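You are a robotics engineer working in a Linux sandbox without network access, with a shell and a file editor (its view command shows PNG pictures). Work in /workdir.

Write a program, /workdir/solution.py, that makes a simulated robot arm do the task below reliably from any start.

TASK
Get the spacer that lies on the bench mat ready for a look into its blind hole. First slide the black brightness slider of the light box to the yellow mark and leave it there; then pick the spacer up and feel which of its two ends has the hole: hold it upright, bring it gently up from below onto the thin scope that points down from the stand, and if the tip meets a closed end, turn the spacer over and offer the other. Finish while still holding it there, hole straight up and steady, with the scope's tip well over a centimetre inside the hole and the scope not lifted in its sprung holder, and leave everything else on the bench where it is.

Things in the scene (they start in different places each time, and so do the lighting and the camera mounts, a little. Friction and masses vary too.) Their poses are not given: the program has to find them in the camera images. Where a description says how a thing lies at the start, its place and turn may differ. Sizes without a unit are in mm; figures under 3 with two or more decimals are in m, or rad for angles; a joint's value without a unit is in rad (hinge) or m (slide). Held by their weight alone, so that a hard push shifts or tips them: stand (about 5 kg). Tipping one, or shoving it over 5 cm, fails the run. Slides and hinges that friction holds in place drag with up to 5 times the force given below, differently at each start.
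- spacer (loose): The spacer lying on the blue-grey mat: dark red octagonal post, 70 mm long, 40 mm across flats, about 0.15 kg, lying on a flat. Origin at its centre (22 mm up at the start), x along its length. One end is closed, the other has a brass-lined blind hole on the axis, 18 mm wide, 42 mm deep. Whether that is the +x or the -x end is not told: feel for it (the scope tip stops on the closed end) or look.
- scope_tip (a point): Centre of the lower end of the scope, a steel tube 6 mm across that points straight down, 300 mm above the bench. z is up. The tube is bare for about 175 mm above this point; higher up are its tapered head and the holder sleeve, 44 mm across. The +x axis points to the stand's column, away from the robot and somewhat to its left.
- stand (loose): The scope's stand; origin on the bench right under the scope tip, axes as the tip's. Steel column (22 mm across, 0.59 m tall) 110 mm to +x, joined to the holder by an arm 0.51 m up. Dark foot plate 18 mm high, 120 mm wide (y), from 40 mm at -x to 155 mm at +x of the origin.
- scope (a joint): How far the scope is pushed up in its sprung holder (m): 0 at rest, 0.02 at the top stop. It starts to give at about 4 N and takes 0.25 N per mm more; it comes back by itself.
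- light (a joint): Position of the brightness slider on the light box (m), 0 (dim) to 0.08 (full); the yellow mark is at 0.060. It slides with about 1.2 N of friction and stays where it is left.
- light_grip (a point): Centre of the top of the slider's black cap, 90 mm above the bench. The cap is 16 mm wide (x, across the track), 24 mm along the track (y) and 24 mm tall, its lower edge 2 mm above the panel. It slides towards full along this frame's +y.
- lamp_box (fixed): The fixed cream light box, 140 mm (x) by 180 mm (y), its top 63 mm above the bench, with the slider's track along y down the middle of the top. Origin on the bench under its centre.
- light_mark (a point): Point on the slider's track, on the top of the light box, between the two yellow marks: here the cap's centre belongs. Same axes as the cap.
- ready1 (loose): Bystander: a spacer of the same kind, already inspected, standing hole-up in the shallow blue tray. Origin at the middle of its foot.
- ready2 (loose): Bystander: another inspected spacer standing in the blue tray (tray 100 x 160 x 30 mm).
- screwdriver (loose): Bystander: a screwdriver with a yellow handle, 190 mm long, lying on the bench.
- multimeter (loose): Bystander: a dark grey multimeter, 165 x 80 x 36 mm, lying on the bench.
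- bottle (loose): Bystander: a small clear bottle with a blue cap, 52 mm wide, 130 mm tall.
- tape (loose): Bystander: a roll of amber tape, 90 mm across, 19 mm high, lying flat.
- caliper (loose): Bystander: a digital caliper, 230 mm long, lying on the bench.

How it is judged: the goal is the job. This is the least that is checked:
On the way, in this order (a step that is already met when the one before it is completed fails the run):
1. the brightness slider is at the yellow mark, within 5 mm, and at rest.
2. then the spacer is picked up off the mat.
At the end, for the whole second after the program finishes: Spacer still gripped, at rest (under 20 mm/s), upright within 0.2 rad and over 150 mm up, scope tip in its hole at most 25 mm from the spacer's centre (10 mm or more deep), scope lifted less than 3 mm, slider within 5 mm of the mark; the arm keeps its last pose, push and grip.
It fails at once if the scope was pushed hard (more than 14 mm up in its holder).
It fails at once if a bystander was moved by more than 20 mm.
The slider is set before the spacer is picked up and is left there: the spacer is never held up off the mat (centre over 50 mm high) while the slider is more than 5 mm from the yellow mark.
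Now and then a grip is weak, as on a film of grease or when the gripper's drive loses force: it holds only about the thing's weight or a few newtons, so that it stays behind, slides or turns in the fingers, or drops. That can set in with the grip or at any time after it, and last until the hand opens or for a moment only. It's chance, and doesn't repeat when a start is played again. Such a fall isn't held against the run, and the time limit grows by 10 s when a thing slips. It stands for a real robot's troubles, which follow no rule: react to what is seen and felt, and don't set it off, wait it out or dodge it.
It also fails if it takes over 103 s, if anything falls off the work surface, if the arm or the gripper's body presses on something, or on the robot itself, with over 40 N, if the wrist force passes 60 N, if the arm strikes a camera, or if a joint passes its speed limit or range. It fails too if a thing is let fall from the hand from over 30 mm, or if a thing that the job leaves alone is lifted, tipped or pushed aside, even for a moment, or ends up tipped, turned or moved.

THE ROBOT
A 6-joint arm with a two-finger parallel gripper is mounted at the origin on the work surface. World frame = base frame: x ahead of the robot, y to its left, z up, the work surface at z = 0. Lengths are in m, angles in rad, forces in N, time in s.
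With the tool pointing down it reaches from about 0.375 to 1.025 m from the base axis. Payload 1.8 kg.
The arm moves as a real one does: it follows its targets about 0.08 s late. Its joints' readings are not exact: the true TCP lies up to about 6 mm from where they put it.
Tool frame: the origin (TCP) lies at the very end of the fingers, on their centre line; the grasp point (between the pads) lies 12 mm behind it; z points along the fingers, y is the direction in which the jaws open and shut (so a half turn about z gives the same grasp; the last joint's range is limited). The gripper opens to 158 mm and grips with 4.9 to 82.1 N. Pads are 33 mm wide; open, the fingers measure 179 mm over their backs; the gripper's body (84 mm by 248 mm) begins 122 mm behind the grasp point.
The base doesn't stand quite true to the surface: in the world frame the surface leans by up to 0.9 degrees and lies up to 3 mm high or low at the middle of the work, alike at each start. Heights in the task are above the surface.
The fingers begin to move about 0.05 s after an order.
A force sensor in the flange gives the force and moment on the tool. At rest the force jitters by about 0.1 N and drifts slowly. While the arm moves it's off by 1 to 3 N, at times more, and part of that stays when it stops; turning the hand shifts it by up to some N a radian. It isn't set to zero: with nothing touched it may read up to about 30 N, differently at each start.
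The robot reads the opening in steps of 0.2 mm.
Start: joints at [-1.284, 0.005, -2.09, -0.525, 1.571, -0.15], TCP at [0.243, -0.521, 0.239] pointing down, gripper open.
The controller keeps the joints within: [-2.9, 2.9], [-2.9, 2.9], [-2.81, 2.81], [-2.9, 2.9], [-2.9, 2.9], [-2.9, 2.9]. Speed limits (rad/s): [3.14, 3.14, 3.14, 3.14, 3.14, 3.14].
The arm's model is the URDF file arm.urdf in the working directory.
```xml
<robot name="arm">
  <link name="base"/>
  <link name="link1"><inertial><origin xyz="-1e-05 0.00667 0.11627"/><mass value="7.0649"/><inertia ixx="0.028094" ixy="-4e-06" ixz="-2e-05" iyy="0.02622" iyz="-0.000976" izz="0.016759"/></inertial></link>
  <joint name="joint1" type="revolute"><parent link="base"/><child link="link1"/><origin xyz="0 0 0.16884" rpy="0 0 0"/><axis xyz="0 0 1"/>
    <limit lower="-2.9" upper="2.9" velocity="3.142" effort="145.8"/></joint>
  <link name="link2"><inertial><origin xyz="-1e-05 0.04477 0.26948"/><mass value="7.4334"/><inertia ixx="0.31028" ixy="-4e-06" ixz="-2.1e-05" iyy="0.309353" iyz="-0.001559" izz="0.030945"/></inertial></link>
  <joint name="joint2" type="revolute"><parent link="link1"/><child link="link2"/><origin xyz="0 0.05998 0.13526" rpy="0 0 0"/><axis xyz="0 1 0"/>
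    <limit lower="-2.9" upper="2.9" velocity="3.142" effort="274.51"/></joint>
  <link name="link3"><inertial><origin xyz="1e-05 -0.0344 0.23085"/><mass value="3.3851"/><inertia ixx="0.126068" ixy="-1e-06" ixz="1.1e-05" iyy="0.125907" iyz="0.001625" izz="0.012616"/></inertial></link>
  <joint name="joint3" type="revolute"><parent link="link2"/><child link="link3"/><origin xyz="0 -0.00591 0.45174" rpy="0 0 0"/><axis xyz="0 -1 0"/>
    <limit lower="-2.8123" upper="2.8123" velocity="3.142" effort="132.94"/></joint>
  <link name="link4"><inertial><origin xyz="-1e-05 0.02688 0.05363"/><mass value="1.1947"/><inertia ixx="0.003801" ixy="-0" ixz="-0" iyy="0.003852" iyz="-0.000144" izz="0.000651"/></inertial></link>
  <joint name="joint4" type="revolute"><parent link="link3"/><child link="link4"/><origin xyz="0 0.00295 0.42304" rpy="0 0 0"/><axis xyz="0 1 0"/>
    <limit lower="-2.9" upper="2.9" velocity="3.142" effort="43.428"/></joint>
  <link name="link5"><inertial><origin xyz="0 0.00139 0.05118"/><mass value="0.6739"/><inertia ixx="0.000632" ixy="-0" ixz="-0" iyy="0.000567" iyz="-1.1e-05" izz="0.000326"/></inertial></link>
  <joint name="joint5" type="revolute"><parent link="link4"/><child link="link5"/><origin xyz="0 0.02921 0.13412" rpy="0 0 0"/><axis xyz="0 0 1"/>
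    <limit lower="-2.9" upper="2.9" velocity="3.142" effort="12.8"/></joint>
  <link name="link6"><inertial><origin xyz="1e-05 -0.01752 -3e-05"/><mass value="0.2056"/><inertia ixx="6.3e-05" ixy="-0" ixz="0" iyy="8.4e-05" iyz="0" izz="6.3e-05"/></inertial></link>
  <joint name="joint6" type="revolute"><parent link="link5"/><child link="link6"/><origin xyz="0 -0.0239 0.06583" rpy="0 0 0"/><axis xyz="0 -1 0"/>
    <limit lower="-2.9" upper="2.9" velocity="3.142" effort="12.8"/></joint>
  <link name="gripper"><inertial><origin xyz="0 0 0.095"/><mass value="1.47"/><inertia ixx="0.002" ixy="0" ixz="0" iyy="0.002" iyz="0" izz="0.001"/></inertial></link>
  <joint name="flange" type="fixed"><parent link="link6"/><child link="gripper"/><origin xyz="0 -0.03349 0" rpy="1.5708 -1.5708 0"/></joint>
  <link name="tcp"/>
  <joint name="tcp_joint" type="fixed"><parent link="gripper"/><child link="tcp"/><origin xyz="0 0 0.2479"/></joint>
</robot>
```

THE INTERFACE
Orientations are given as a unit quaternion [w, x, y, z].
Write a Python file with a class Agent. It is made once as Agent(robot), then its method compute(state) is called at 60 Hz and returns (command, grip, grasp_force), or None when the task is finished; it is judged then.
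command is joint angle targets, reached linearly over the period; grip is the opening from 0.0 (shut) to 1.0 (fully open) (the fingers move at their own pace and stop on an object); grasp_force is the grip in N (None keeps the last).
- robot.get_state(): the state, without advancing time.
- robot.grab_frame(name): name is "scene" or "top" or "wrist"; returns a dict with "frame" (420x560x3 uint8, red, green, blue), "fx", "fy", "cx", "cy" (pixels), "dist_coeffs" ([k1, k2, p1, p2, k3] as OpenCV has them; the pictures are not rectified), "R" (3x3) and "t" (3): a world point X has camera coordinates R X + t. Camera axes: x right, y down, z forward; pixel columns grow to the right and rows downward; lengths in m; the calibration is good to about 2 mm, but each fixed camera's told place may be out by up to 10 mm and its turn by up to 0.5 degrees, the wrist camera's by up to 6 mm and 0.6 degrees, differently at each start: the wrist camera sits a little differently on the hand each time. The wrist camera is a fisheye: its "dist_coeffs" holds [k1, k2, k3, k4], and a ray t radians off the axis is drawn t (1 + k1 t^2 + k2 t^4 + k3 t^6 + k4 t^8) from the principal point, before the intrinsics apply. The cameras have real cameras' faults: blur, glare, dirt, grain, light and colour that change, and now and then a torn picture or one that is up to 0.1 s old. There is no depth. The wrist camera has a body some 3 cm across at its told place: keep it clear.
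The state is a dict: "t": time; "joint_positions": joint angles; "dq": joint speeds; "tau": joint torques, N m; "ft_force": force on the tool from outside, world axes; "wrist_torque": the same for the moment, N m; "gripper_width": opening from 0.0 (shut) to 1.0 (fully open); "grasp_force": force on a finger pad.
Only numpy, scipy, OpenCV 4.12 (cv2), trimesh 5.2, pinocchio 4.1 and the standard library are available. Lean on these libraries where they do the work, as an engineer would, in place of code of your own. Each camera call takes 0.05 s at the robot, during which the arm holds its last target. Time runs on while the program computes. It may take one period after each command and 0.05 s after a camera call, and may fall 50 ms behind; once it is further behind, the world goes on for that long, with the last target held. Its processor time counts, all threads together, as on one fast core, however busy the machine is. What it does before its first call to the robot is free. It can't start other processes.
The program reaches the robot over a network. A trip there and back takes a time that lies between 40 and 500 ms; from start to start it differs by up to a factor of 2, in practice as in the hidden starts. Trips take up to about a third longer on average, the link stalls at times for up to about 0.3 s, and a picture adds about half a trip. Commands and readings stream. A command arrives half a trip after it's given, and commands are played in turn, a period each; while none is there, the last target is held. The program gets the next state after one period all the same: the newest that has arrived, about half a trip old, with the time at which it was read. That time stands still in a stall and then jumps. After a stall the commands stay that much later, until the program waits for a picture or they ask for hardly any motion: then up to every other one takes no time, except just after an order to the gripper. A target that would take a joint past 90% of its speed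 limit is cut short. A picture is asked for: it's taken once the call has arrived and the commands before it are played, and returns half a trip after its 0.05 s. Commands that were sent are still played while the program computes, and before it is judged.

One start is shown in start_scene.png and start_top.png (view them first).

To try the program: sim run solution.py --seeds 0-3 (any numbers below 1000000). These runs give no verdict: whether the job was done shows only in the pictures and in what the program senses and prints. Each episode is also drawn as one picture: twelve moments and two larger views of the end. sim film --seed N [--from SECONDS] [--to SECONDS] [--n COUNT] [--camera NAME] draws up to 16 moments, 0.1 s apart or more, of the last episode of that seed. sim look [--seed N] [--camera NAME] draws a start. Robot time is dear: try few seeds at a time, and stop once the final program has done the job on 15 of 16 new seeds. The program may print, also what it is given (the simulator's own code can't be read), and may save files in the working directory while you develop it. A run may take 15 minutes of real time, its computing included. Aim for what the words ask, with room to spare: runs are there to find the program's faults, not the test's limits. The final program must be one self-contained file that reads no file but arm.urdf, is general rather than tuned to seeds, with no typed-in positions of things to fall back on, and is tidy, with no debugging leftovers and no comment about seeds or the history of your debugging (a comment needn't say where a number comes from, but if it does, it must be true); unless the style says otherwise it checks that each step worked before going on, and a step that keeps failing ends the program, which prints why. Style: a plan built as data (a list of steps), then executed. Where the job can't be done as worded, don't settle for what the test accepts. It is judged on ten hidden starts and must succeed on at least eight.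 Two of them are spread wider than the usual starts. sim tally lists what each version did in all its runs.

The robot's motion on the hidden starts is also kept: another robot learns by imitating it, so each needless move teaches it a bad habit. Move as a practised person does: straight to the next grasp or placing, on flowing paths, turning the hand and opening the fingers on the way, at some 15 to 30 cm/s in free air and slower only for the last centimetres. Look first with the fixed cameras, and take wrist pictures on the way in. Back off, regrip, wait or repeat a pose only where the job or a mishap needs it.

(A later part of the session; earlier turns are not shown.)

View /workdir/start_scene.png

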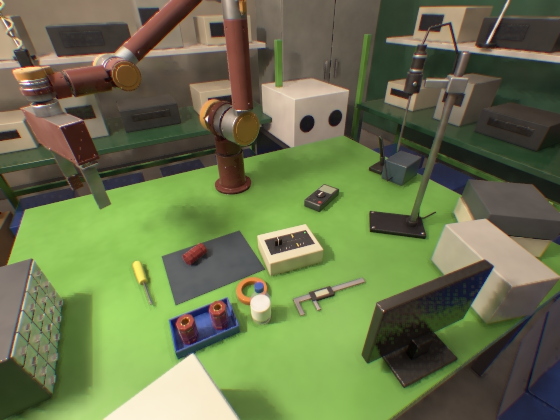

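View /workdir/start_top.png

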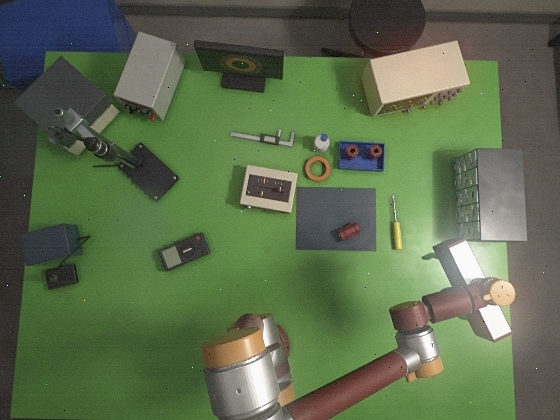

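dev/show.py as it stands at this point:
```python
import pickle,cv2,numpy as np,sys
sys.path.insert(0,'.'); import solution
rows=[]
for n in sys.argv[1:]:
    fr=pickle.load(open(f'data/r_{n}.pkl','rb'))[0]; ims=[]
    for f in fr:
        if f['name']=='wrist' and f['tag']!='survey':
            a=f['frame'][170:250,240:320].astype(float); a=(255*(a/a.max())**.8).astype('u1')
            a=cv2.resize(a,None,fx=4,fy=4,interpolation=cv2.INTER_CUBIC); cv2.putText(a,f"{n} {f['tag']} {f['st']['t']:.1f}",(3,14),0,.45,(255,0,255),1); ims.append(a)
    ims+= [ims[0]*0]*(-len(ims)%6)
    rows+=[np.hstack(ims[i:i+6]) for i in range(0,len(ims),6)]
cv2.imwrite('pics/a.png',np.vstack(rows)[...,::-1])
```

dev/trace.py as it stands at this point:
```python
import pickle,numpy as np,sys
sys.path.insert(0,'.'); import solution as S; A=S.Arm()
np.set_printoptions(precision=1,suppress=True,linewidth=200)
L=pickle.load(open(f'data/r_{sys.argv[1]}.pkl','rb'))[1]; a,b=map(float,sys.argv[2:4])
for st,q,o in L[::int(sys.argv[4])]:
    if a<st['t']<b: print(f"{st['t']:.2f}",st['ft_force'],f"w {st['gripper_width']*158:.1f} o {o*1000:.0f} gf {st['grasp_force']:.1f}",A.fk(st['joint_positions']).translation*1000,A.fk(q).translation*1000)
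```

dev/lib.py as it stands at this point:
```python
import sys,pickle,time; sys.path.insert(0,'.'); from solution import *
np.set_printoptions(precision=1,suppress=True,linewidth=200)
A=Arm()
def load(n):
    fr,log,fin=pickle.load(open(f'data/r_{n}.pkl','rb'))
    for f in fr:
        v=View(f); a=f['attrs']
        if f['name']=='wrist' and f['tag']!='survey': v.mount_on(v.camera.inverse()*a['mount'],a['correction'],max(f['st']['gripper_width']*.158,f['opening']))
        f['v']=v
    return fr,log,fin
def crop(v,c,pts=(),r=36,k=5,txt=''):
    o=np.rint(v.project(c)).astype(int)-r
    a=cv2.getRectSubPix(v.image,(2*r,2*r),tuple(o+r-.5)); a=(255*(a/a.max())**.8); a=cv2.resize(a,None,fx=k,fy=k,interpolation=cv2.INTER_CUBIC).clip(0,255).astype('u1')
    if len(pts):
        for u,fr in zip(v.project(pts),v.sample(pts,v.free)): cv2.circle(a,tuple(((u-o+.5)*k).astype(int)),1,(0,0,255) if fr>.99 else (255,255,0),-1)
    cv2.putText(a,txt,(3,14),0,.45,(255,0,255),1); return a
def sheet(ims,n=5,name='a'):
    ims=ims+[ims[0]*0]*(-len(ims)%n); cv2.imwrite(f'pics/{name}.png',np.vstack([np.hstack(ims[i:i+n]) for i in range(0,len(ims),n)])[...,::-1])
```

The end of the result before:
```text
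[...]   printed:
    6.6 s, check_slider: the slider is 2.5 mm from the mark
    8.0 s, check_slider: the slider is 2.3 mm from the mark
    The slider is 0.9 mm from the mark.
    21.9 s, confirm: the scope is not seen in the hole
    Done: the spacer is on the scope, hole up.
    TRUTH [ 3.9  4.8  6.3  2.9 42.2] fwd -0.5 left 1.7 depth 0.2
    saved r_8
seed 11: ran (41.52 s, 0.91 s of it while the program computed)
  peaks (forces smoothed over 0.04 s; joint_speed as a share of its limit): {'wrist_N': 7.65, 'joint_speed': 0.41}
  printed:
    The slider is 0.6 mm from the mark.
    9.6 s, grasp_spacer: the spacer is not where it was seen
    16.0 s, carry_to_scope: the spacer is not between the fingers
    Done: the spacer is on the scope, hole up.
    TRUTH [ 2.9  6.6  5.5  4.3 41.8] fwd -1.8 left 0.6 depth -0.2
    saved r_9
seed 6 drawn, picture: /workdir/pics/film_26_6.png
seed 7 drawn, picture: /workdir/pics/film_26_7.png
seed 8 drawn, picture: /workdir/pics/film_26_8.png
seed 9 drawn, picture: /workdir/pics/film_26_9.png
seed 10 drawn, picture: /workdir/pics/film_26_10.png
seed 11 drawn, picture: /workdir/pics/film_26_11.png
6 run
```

```bash
cd /workdir; python3 dev/show.py 11 10; mv pics/a.png pics/b.png; python3 dev/show.py 6 8 9
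```

View /workdir/pics/b.png

View /workdir/pics/a.png

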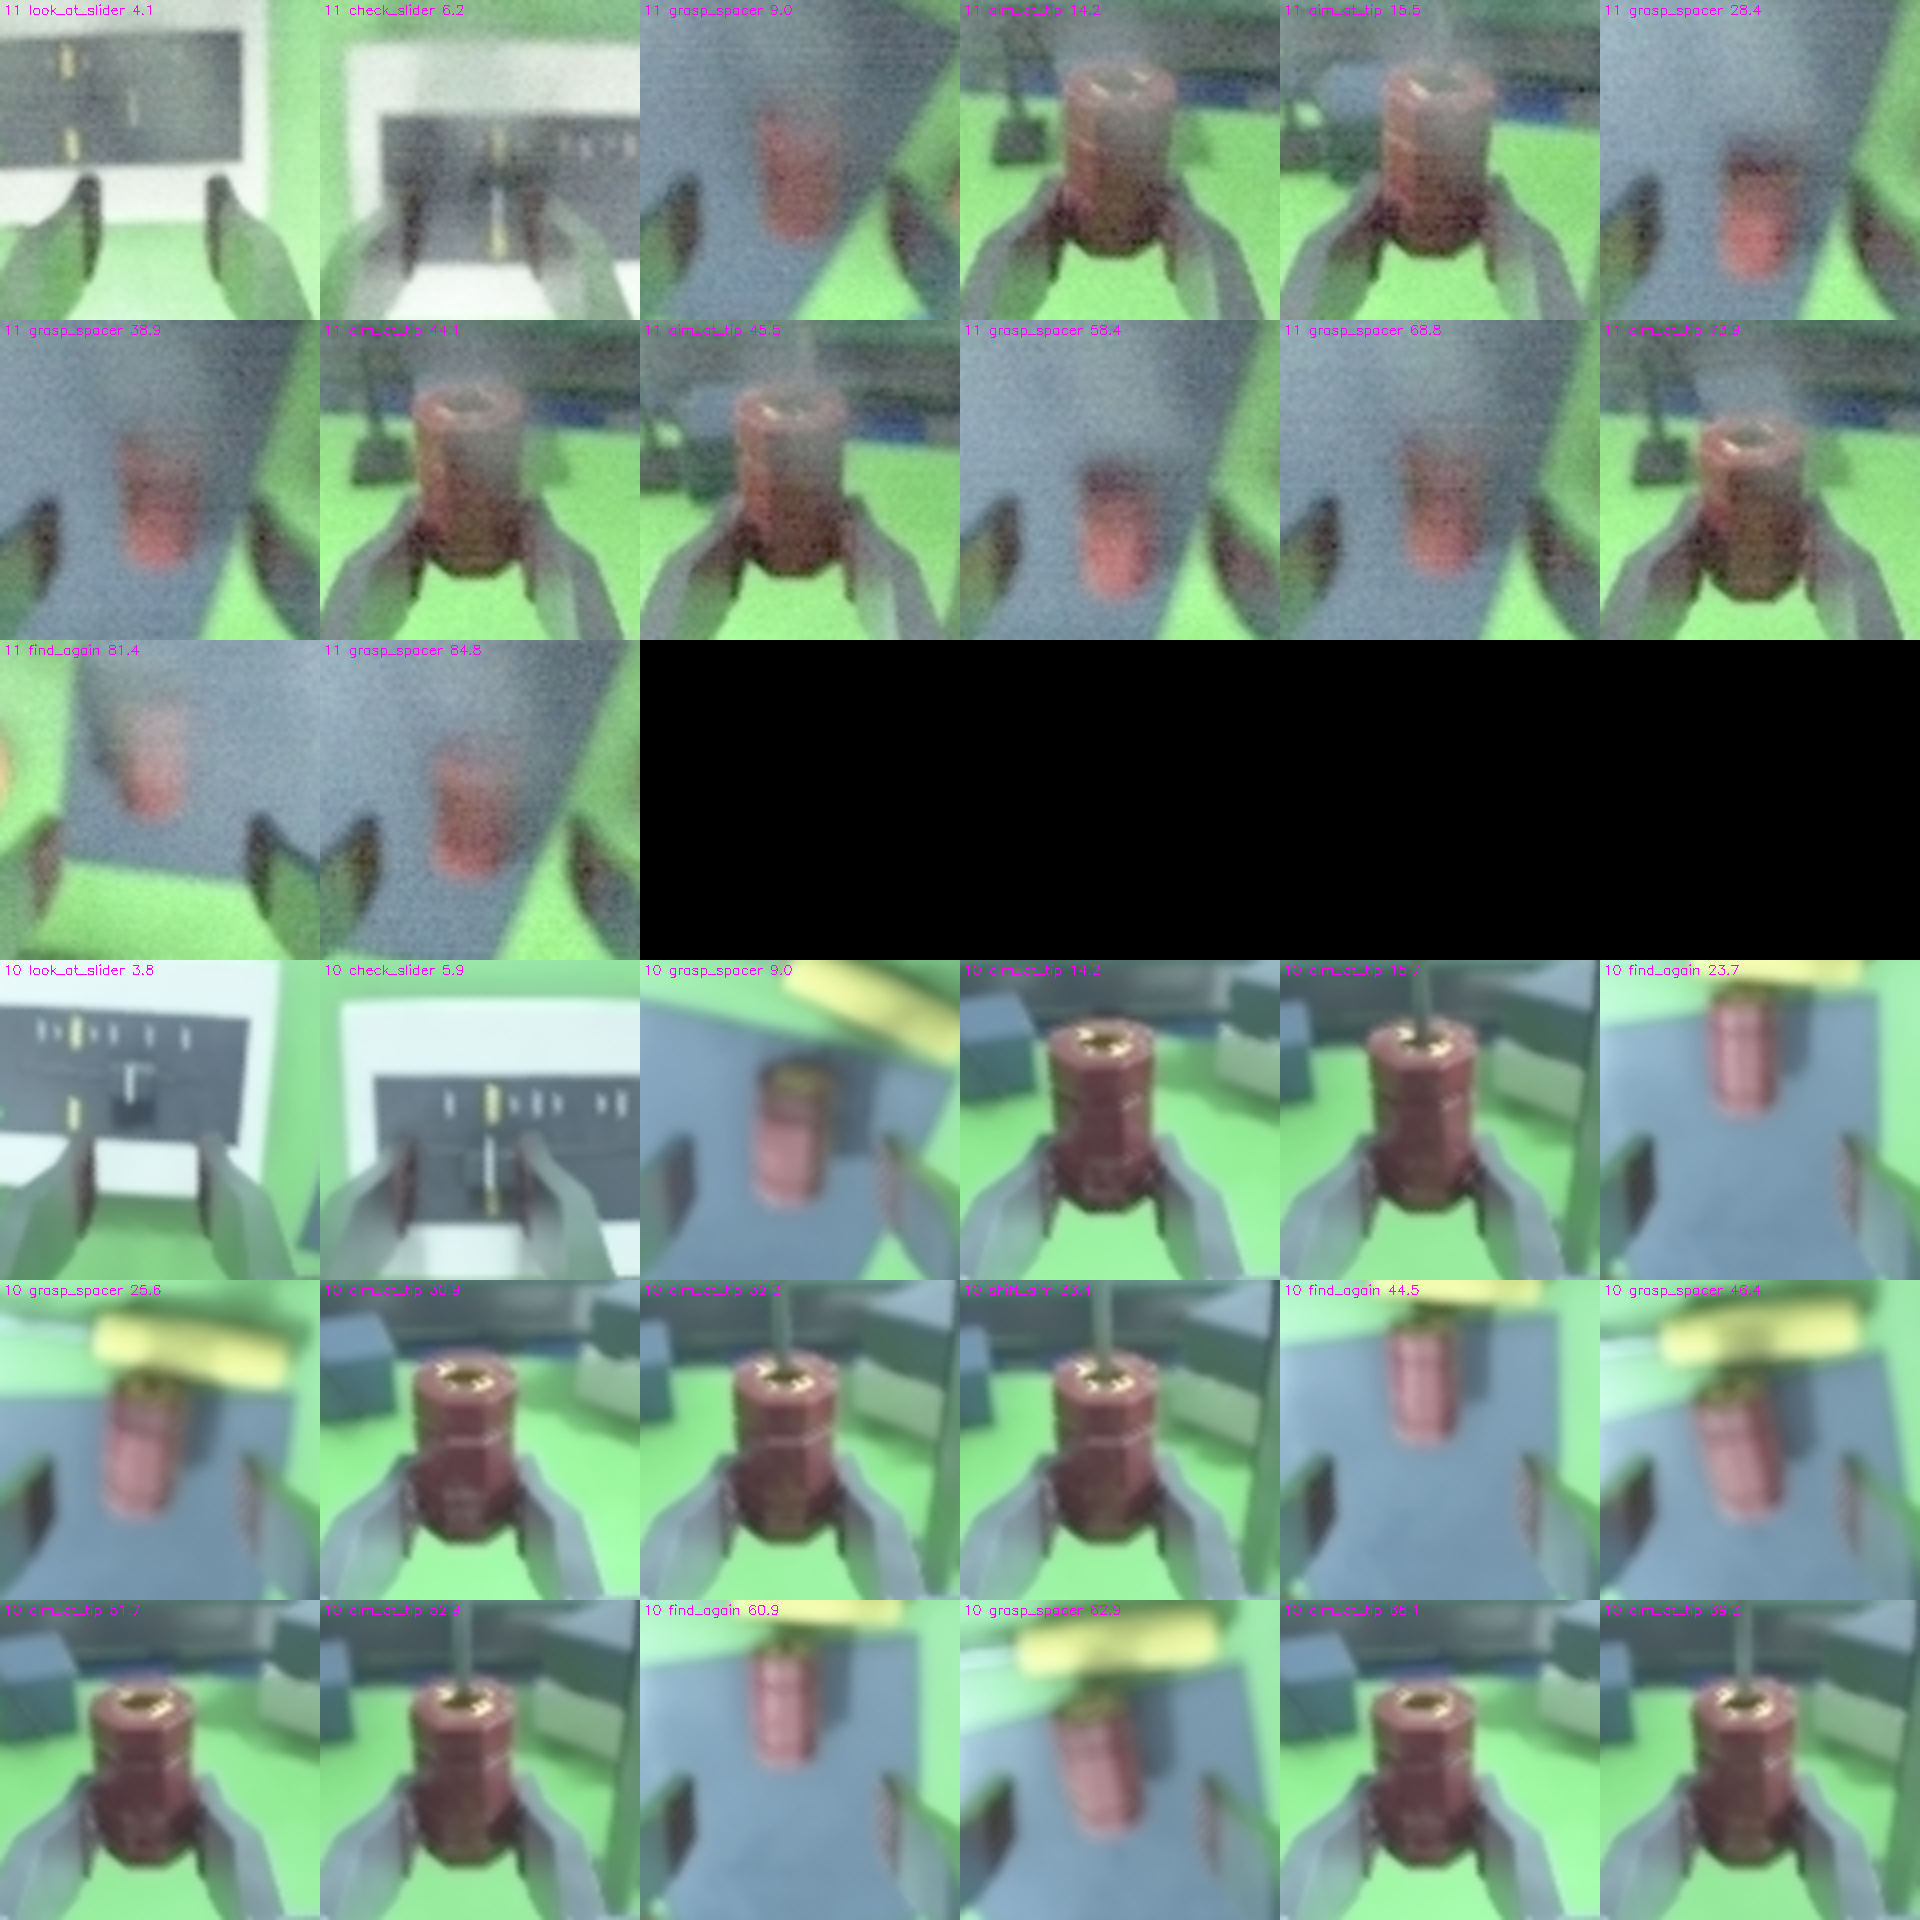

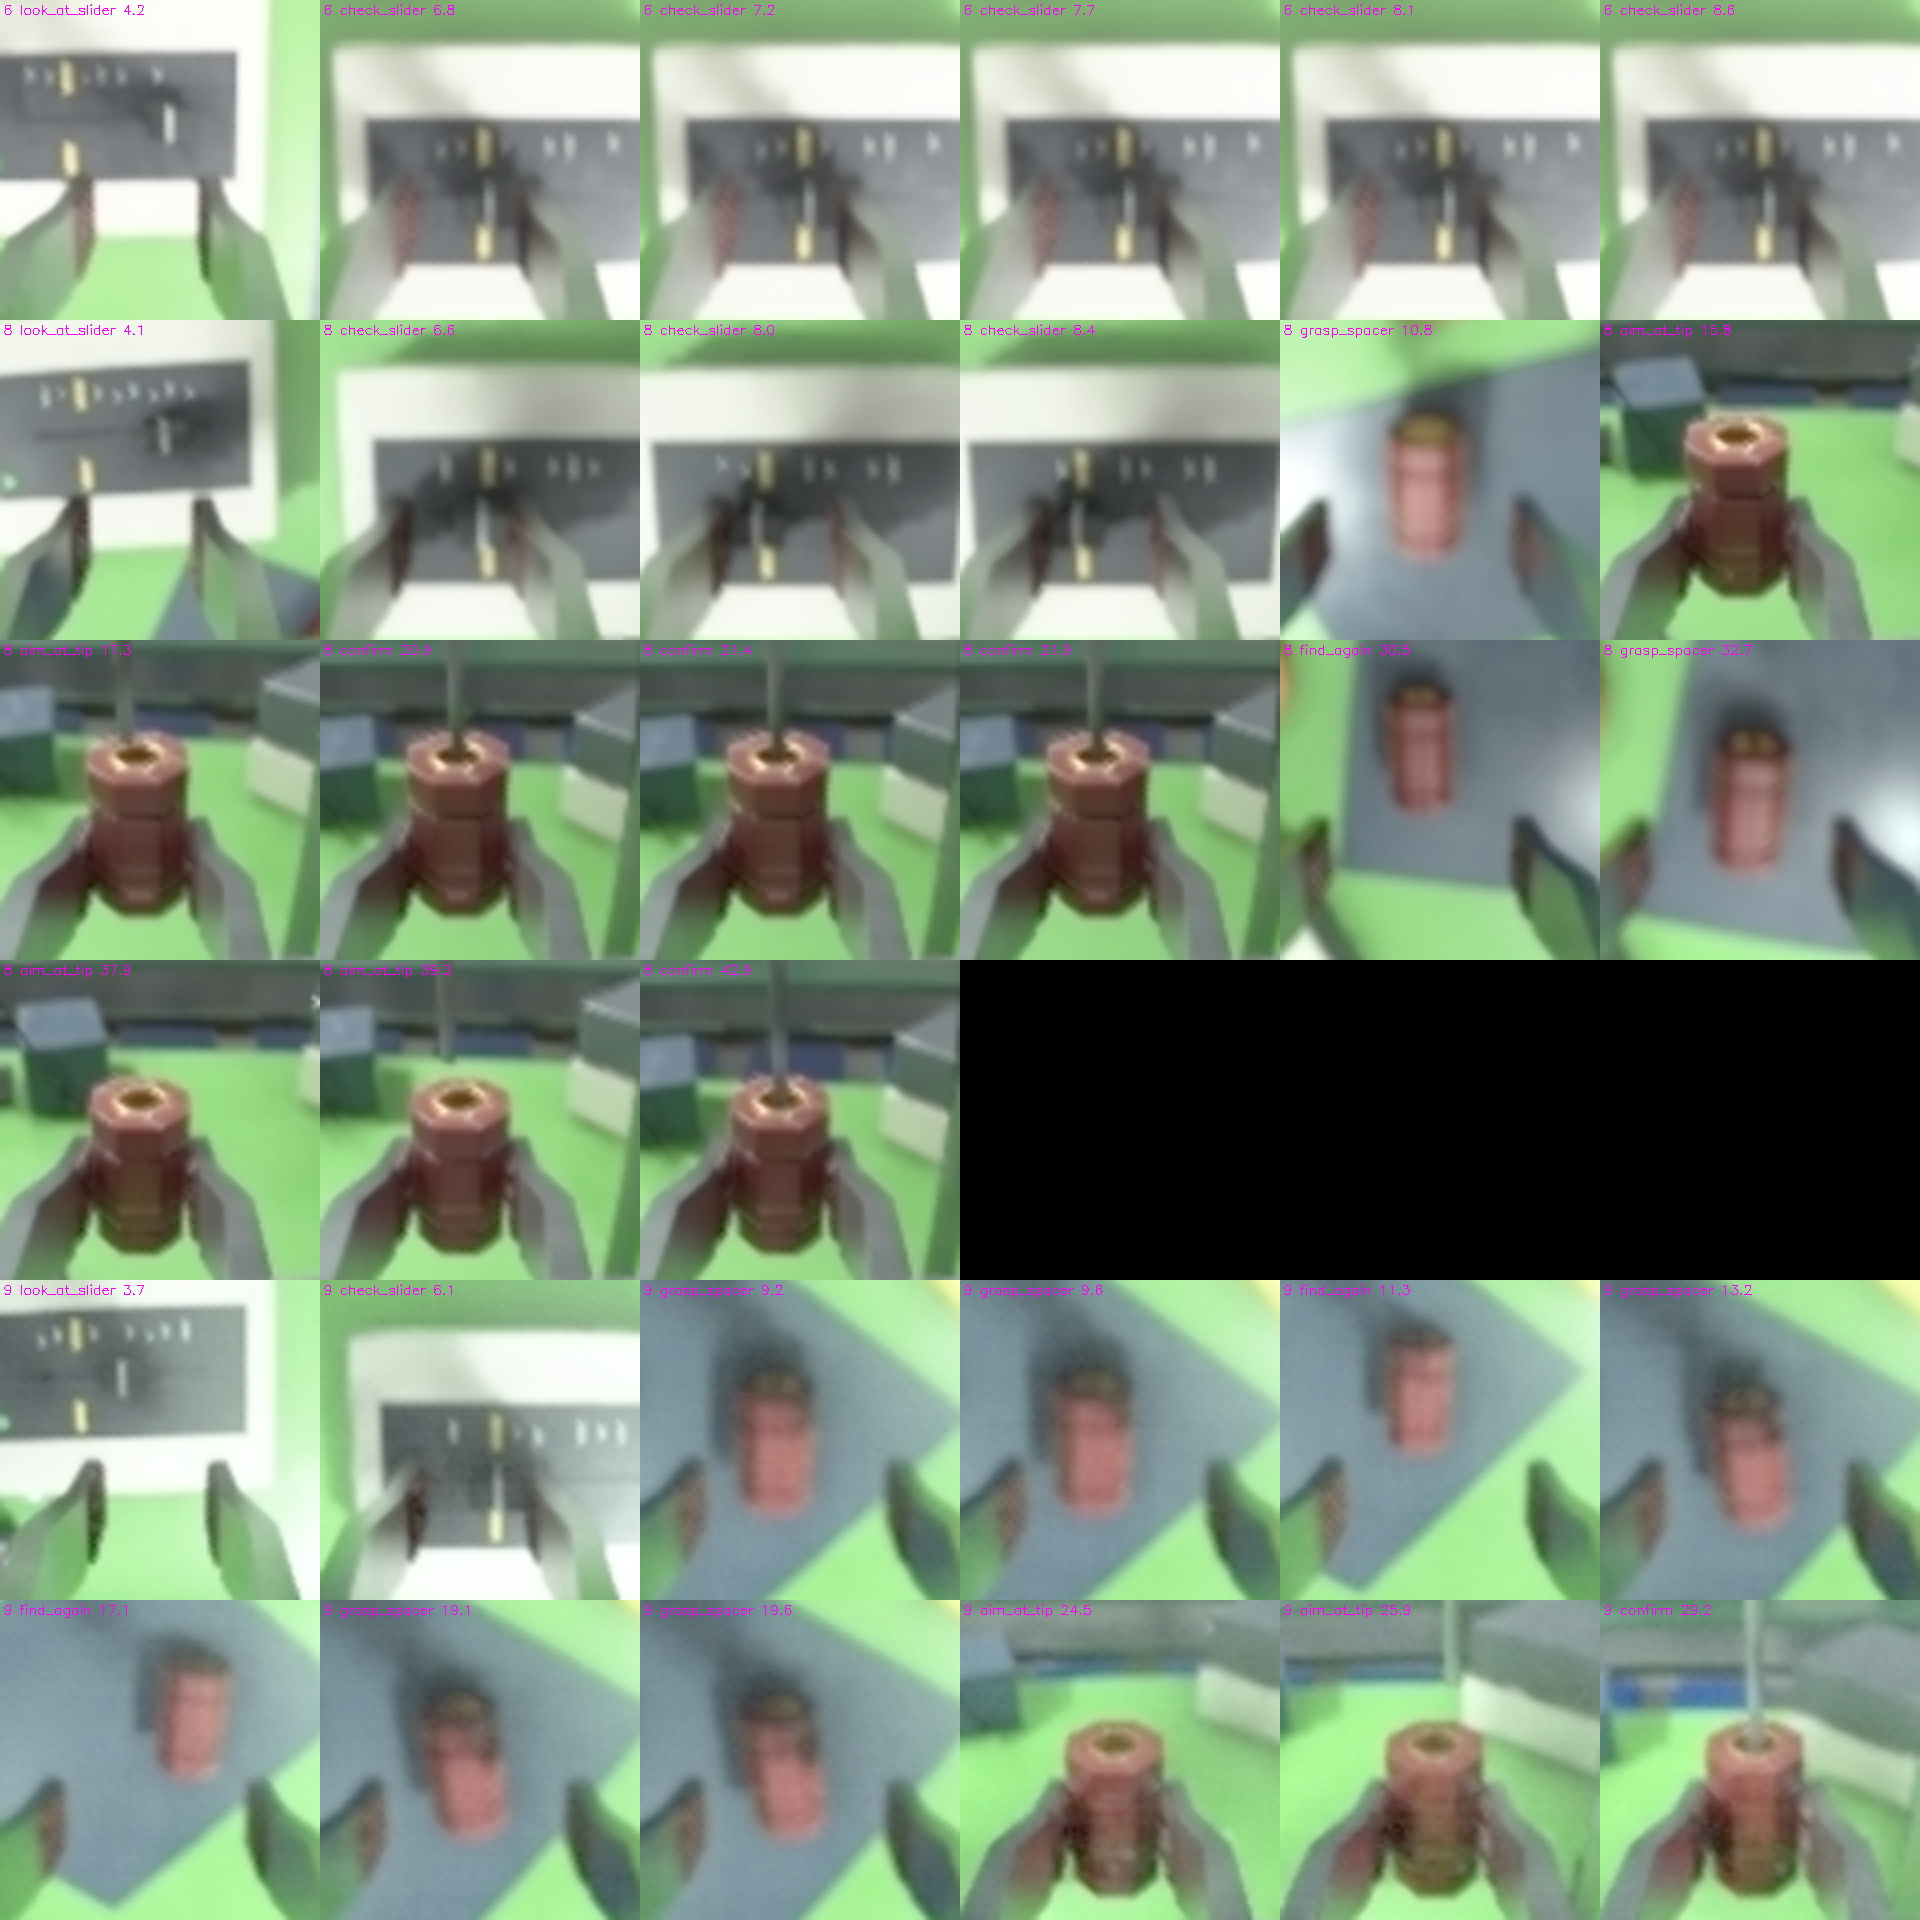

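```bash
cd /workdir; python3 dev/trace.py 9 14.4 17 5; python3 dev/trace.py 10 19 24 14; python3 dev/trace.py 10 33 36.5 8
cat > dev/t12.py <<'E'
from lib import *
import glob
for n in range(12):
    fr,log,fin=load(n)
    for f in fr:
        if f['tag'] in('check_slider',): print(n,'give %.1f'%(1000*(f['attrs']['box'].rotation.T@(A.fk(f['q']).translation-f['v'].hand.translation))[1]),'gf %.2f'%f['st']['grasp_force'])
E
python3 dev/t12.py
```

```text
14.42 [-3.2  1.4 -3.8] w 62.1 o 62 gf 0.0 [ 421.3 -316.4   28.3] [ 421.3 -314.2   24. ]
14.52 [-2.8  1.  -3.9] w 62.1 o 60 gf 0.0 [ 421.1 -315.1   25.2] [ 421.3 -314.2   24. ]
14.58 [-3.   1.  -3.5] w 62.1 o 50 gf 0.0 [ 421.2 -314.7   24.3] [ 421.3 -314.2   24. ]
14.68 [-2.9  1.2 -2.8] w 61.5 o 40 gf 0.0 [ 421.5 -314.6   24.3] [ 421.3 -314.2   24. ]
14.77 [-2.7  1.2 -3. ] w 57.0 o 30 gf 0.0 [ 421.7 -314.6   24.3] [ 421.3 -314.2   24. ]
14.82 [-2.7  1.3 -3. ] w 52.2 o 20 gf 0.0 [ 421.6 -314.5   24.2] [ 421.3 -314.2   24. ]
14.93 [-2.6  1.2 -3.2] w 39.8 o 10 gf 50.0 [ 421.7 -314.6   24.3] [ 421.3 -314.2   24. ]
15.02 [-2.7  0.9 -2.7] w 39.8 o 0 gf 50.0 [ 421.7 -314.6   24.3] [ 421.3 -314.2   24. ]
15.10 [-2.8  1.5 -2.5] w 39.8 o 0 gf 50.0 [ 421.7 -314.6   24.3] [ 421.3 -314.2   24.1]
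15.11 [-2.8  1.2 -2.5] w 39.8 o 0 gf 50.0 [ 421.7 -314.6   24.3] [ 421.6 -314.6   26. ]
15.11 [-2.8  1.2 -2.5] w 39.8 o 0 gf 50.0 [ 421.7 -314.6   24.3] [ 422.3 -315.7   32.5]
15.34 [-2.1  1.  -3.2] w 40.0 o 0 gf 4.6 [ 421.4 -314.2   24.1] [ 423.8 -317.9   44.4]
15.43 [-2.5  1.  -3. ] w 40.0 o 0 gf 4.6 [ 421.4 -314.2   24.1] [ 425.7 -320.6   59.8]
15.52 [-2.8  1.  -3. ] w 40.0 o 0 gf 4.6 [ 421.4 -314.2   24.1] [ 427.6 -323.6   76.1]
15.60 [-3.1  2.1 -5.4] w 40.0 o 0 gf 4.6 [ 419.1 -312.    25.4] [ 429.6 -326.5   92.4]
15.68 [-2.9  2.9 -6. ] w 40.0 o 0 gf 4.5 [ 418.8 -311.4   34.3] [ 431.6 -329.   108.5]
15.77 [-4.  -0.3  1.6] w 19.4 o 0 gf 3.9 [ 422.7 -316.6   50.6] [ 433.8 -327.8  122.8]
15.82 [-1.9  0.6 -2.8] w 6.9 o 0 gf 0.0 [ 425.6 -319.2   61.2] [ 435.9 -321.5  131.5]
15.93 [-2.8  0.6 -4.3] w 0.6 o 0 gf 0.0 [ 427.5 -321.5   81.6] [ 437.1 -315.7  135.1]
16.02 [-1.1  1.2 -2.8] w 0.4 o 3 gf 0.0 [ 430.3 -324.3   99.5] [ 437.4 -314.3  135.8]
16.09 [-2.7  1.5 -3.5] w 0.4 o 15 gf 0.0 [ 431.9 -326.1  113.4] [ 437.4 -314.3  135.8]
16.18 [-1.8  1.6 -1.5] w 0.4 o 28 gf 0.0 [ 434.5 -323.   126.4] [ 437.4 -314.3  135.8]
16.27 [-2.5  0.8 -4.1] w 0.4 o 40 gf 0.0 [ 435.4 -316.8  131.5] [ 437.4 -314.3  135.8]
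16.32 [-2.6  2.4 -3.4] w 0.4 o 53 gf 0.0 [ 435.8 -314.5  132.8] [ 437.4 -314.3  135.8]
16.42 [-3.1  1.3 -3.7] w 10.1 o 65 gf 0.0 [ 435.9 -314.   133.6] [ 437.4 -314.3  135.8]
16.51 [-2.9  1.  -4. ] w 23.4 o 78 gf 0.0 [ 435.7 -312.8  133.2] [ 437.4 -314.3  135.8]
16.59 [-2.8  0.8 -4.3] w 35.8 o 80 gf 0.0 [ 436.  -313.3  133.6] [ 437.4 -314.3  135.8]
16.67 [-2.8  1.4 -3.8] w 46.9 o 80 gf 0.0 [ 436.7 -313.6  134.5] [ 437.4 -314.3  135.8]
16.76 [-3.5  1.1 -3.9] w 60.8 o 80 gf 0.0 [ 437.  -314.1  135.2] [ 437.4 -314.3  135.8]
16.85 [-2.8  1.3 -3.8] w 74.4 o 80 gf 0.0 [ 437.2 -314.1  135.4] [ 437.4 -314.3  135.8]
16.93 [-3.   1.1 -3.7] w 79.0 o 80 gf 0.0 [ 437.2 -314.2  135.5] [ 437.4 -314.3  135.8]
19.18 [ 2.7 -7.5 -1.7] w 39.8 o 0 gf 49.9 [ 419.5 -355.   103. ] [ 419.4 -345.8   67.7]
19.39 [ 1.6 -7.3 -1.5] w 39.8 o 0 gf 49.9 [ 418.5 -347.9   71.3] [ 420.  -340.3   47. ]
19.64 [ 0.2 -6.3 -2. ] w 39.8 o 0 gf 49.9 [ 418.6 -340.9   47.1] [ 420. -340.   46.]
19.88 [ 1.8 -6.  -1.3] w 39.8 o 0 gf 49.9 [ 420.6 -340.7   46.8] [ 420. -340.   46.]
20.10 [ 1.1 -6.1 -0.9] w 39.8 o 0 gf 49.9 [ 420.4 -340.2   46.6] [ 420.  -340.    44.6]
20.34 [ 1.4 -6.6 -0.8] w 39.8 o 0 gf 49.9 [ 420.3 -340.1   44.4] [ 420.  -340.    39.8]
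20.57 [ 1.5 -7.  -0.8] w 39.8 o 0 gf 49.9 [ 419.9 -339.8   39.2] [ 420.  -340.    34.6]
20.79 [ 2.  -6.2 -0.8] w 39.8 o 0 gf 49.9 [ 420.1 -339.9   34.7] [ 420.  -340.    29.5]
21.03 [ 1.6 -6.3 -1. ] w 39.8 o 0 gf 49.9 [ 420.1 -340.    29.5] [ 420.  -340.    24.4]
21.27 [ 1.5 -6.8 -1.1] w 39.8 o 0 gf 49.9 [ 420.1 -339.9   24.2] [ 420.  -340.    20.4]
21.51 [-1.4 -3.7 20.7] w 39.8 o 42 gf 49.9 [ 423.5 -342.4   23.9] [ 420.  -340.    20.1]
21.73 [ 2.3 -7.  -0.5] w 44.3 o 70 gf 0.0 [ 421.3 -341.6   21.5] [ 420.  -340.    20.1]
21.96 [ 1.2 -6.3 -0.5] w 69.3 o 80 gf 0.0 [ 419.9 -340.2   19.9] [ 420.  -340.1   20.8]
22.20 [ 1.7 -5.8  0.3] w 79.9 o 80 gf 0.0 [ 420.2 -340.2   20. ] [ 419.5 -344.1   39.8]
22.44 [ 1.7 -5.8 -1.6] w 80.1 o 80 gf 0.0 [ 416.6 -335.5   24.2] [ 418.8 -351.2   73.8]
22.65 [ 2.4 -6.4  0.1] w 80.1 o 80 gf 0.0 [ 420.1 -342.9   55.3] [ 418.  -358.3  107.9]
22.88 [ 1.  -5.3  0.9] w 80.1 o 80 gf 0.0 [ 419.5 -349.3   88.2] [ 417.4 -363.4  132.6]
23.14 [ 1.2 -6.3  1.4] w 80.1 o 80 gf 0.0 [ 419.2 -357.4  124.6] [ 417.4 -363.9  134.8]
23.38 [ 1.3 -6.3 -0.1] w 80.1 o 80 gf 0.0 [ 417.8 -361.4  133.4] [ 417.4 -363.9  134.8]
23.61 [ 1.7 -6.4 -0.2] w 80.1 o 80 gf 0.0 [ 417.1 -363.1  133.9] [ 417.4 -363.9  134.8]
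33.12 [-3.5 -7.5 -2. ] w 39.8 o 0 gf 50.0 [570.  214.3 250.5] [570.1 212.1 254.4]
33.24 [-3.4 -7.4 -3.1] w 39.8 o 0 gf 50.0 [569.  214.5 251.7] [570.1 212.1 257.4]
33.38 [-2.3 -7.5 -2.9] w 39.8 o 0 gf 50.0 [569.4 213.9 255. ] [570.1 212.1 260.1]
33.52 [-3.2 -7.6 -2.8] w 39.8 o 0 gf 50.0 [569.8 212.9 258.3] [570.1 212.1 263.1]
33.65 [-4.  -7.2 -3.3] w 39.8 o 0 gf 50.0 [570.  212.4 260.9] [570.1 212.1 266. ]
33.79 [-3.4 -7.7 -2.3] w 39.8 o 0 gf 50.0 [570.1 212.1 264. ] [570.1 212.1 268.9]
33.92 [-3.3 -7.5 -3.2] w 39.8 o 0 gf 50.0 [570.1 212.  266.9] [570.1 212.1 271.8]
34.06 [-3.1 -7.6 -3. ] w 39.8 o 0 gf 50.0 [570.1 212.  269.9] [570.1 212.1 274.8]
34.18 [-3.5 -7.6 -2.5] w 39.8 o 0 gf 50.0 [570.1 212.  272.6] [570.1 212.1 277.7]
34.32 [-3.2 -7.8 -2.9] w 39.8 o 0 gf 50.0 [570.1 212.  275.5] [570.1 212.1 280.6]
34.46 [-3.  -7.8 -3. ] w 39.8 o 0 gf 50.0 [570.1 212.  278.6] [570.1 212.1 283.6]
34.59 [-3.6 -7.3 -2.4] w 39.8 o 0 gf 50.0 [570.1 212.  281.6] [570.1 212.1 286.5]
34.72 [-2.8 -7.  -2.3] w 39.8 o 0 gf 50.0 [570.1 212.  284.3] [570.1 212.1 289.3]
34.86 [-3.6 -7.4 -3.1] w 39.8 o 0 gf 50.0 [570.1 212.  287.4] [570.1 212.1 291.2]
34.98 [-2.6 -7.9 -3.5] w 39.8 o 0 gf 50.0 [569.9 211.9 289.5] [570.1 212.1 291.7]
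35.12 [-2.5 -8.  -6.6] w 39.8 o 0 gf 50.0 [568.7 211.8 289.7] [570.1 212.1 291.7]
35.23 [-3.  -7.7 -6.6] w 39.8 o 0 gf 50.0 [568.7 211.8 290. ] [570.1 212.1 291.7]
35.36 [-3.5 -8.  -6.7] w 39.8 o 0 gf 50.0 [568.7 211.8 290.1] [570.1 212.1 290.5]
35.52 [-3.9 -8.  -6.9] w 39.8 o 0 gf 50.0 [569.1 211.9 290.6] [570.1 212.1 285.5]
35.65 [-4.8 -7.5 -6.5] w 39.8 o 0 gf 50.0 [569.4 212.  290.7] [570.1 212.1 277.7]
35.79 [-2.9 -7.1 -1.7] w 39.8 o 0 gf 50.0 [573.9 211.7 288.9] [570.1 212.1 269.7]
35.92 [-3.4 -7.2 -2.7] w 39.8 o 0 gf 50.0 [572.9 212.  279.2] [570.1 212.1 261.8]
36.05 [-4.1 -7.4 -3.5] w 39.8 o 0 gf 50.0 [571.2 212.2 268.7] [570.1 212.1 255.4]
36.18 [-3.1 -8.3 -1.7] w 39.8 o 0 gf 50.0 [571.  212.  260.5] [570.1 212.1 252.9]
36.33 [-3.3 -7.5 -2.7] w 39.8 o 0 gf 50.0 [570.1 212.1 253.9] [570.1 212.1 252.7]
6 give 4.9 gf 2.63
6 give 4.9 gf 2.53
6 give 4.9 gf 2.53
6 give 4.9 gf 2.53
6 give 4.9 gf 2.53
7 give -0.0 gf 0.88
8 give -0.1 gf 1.73
8 give -2.3 gf 0.00
8 give -0.8 gf 1.67
9 give 3.4 gf 2.81
10 give -0.0 gf 1.46
11 give 0.0 gf 1.64
```

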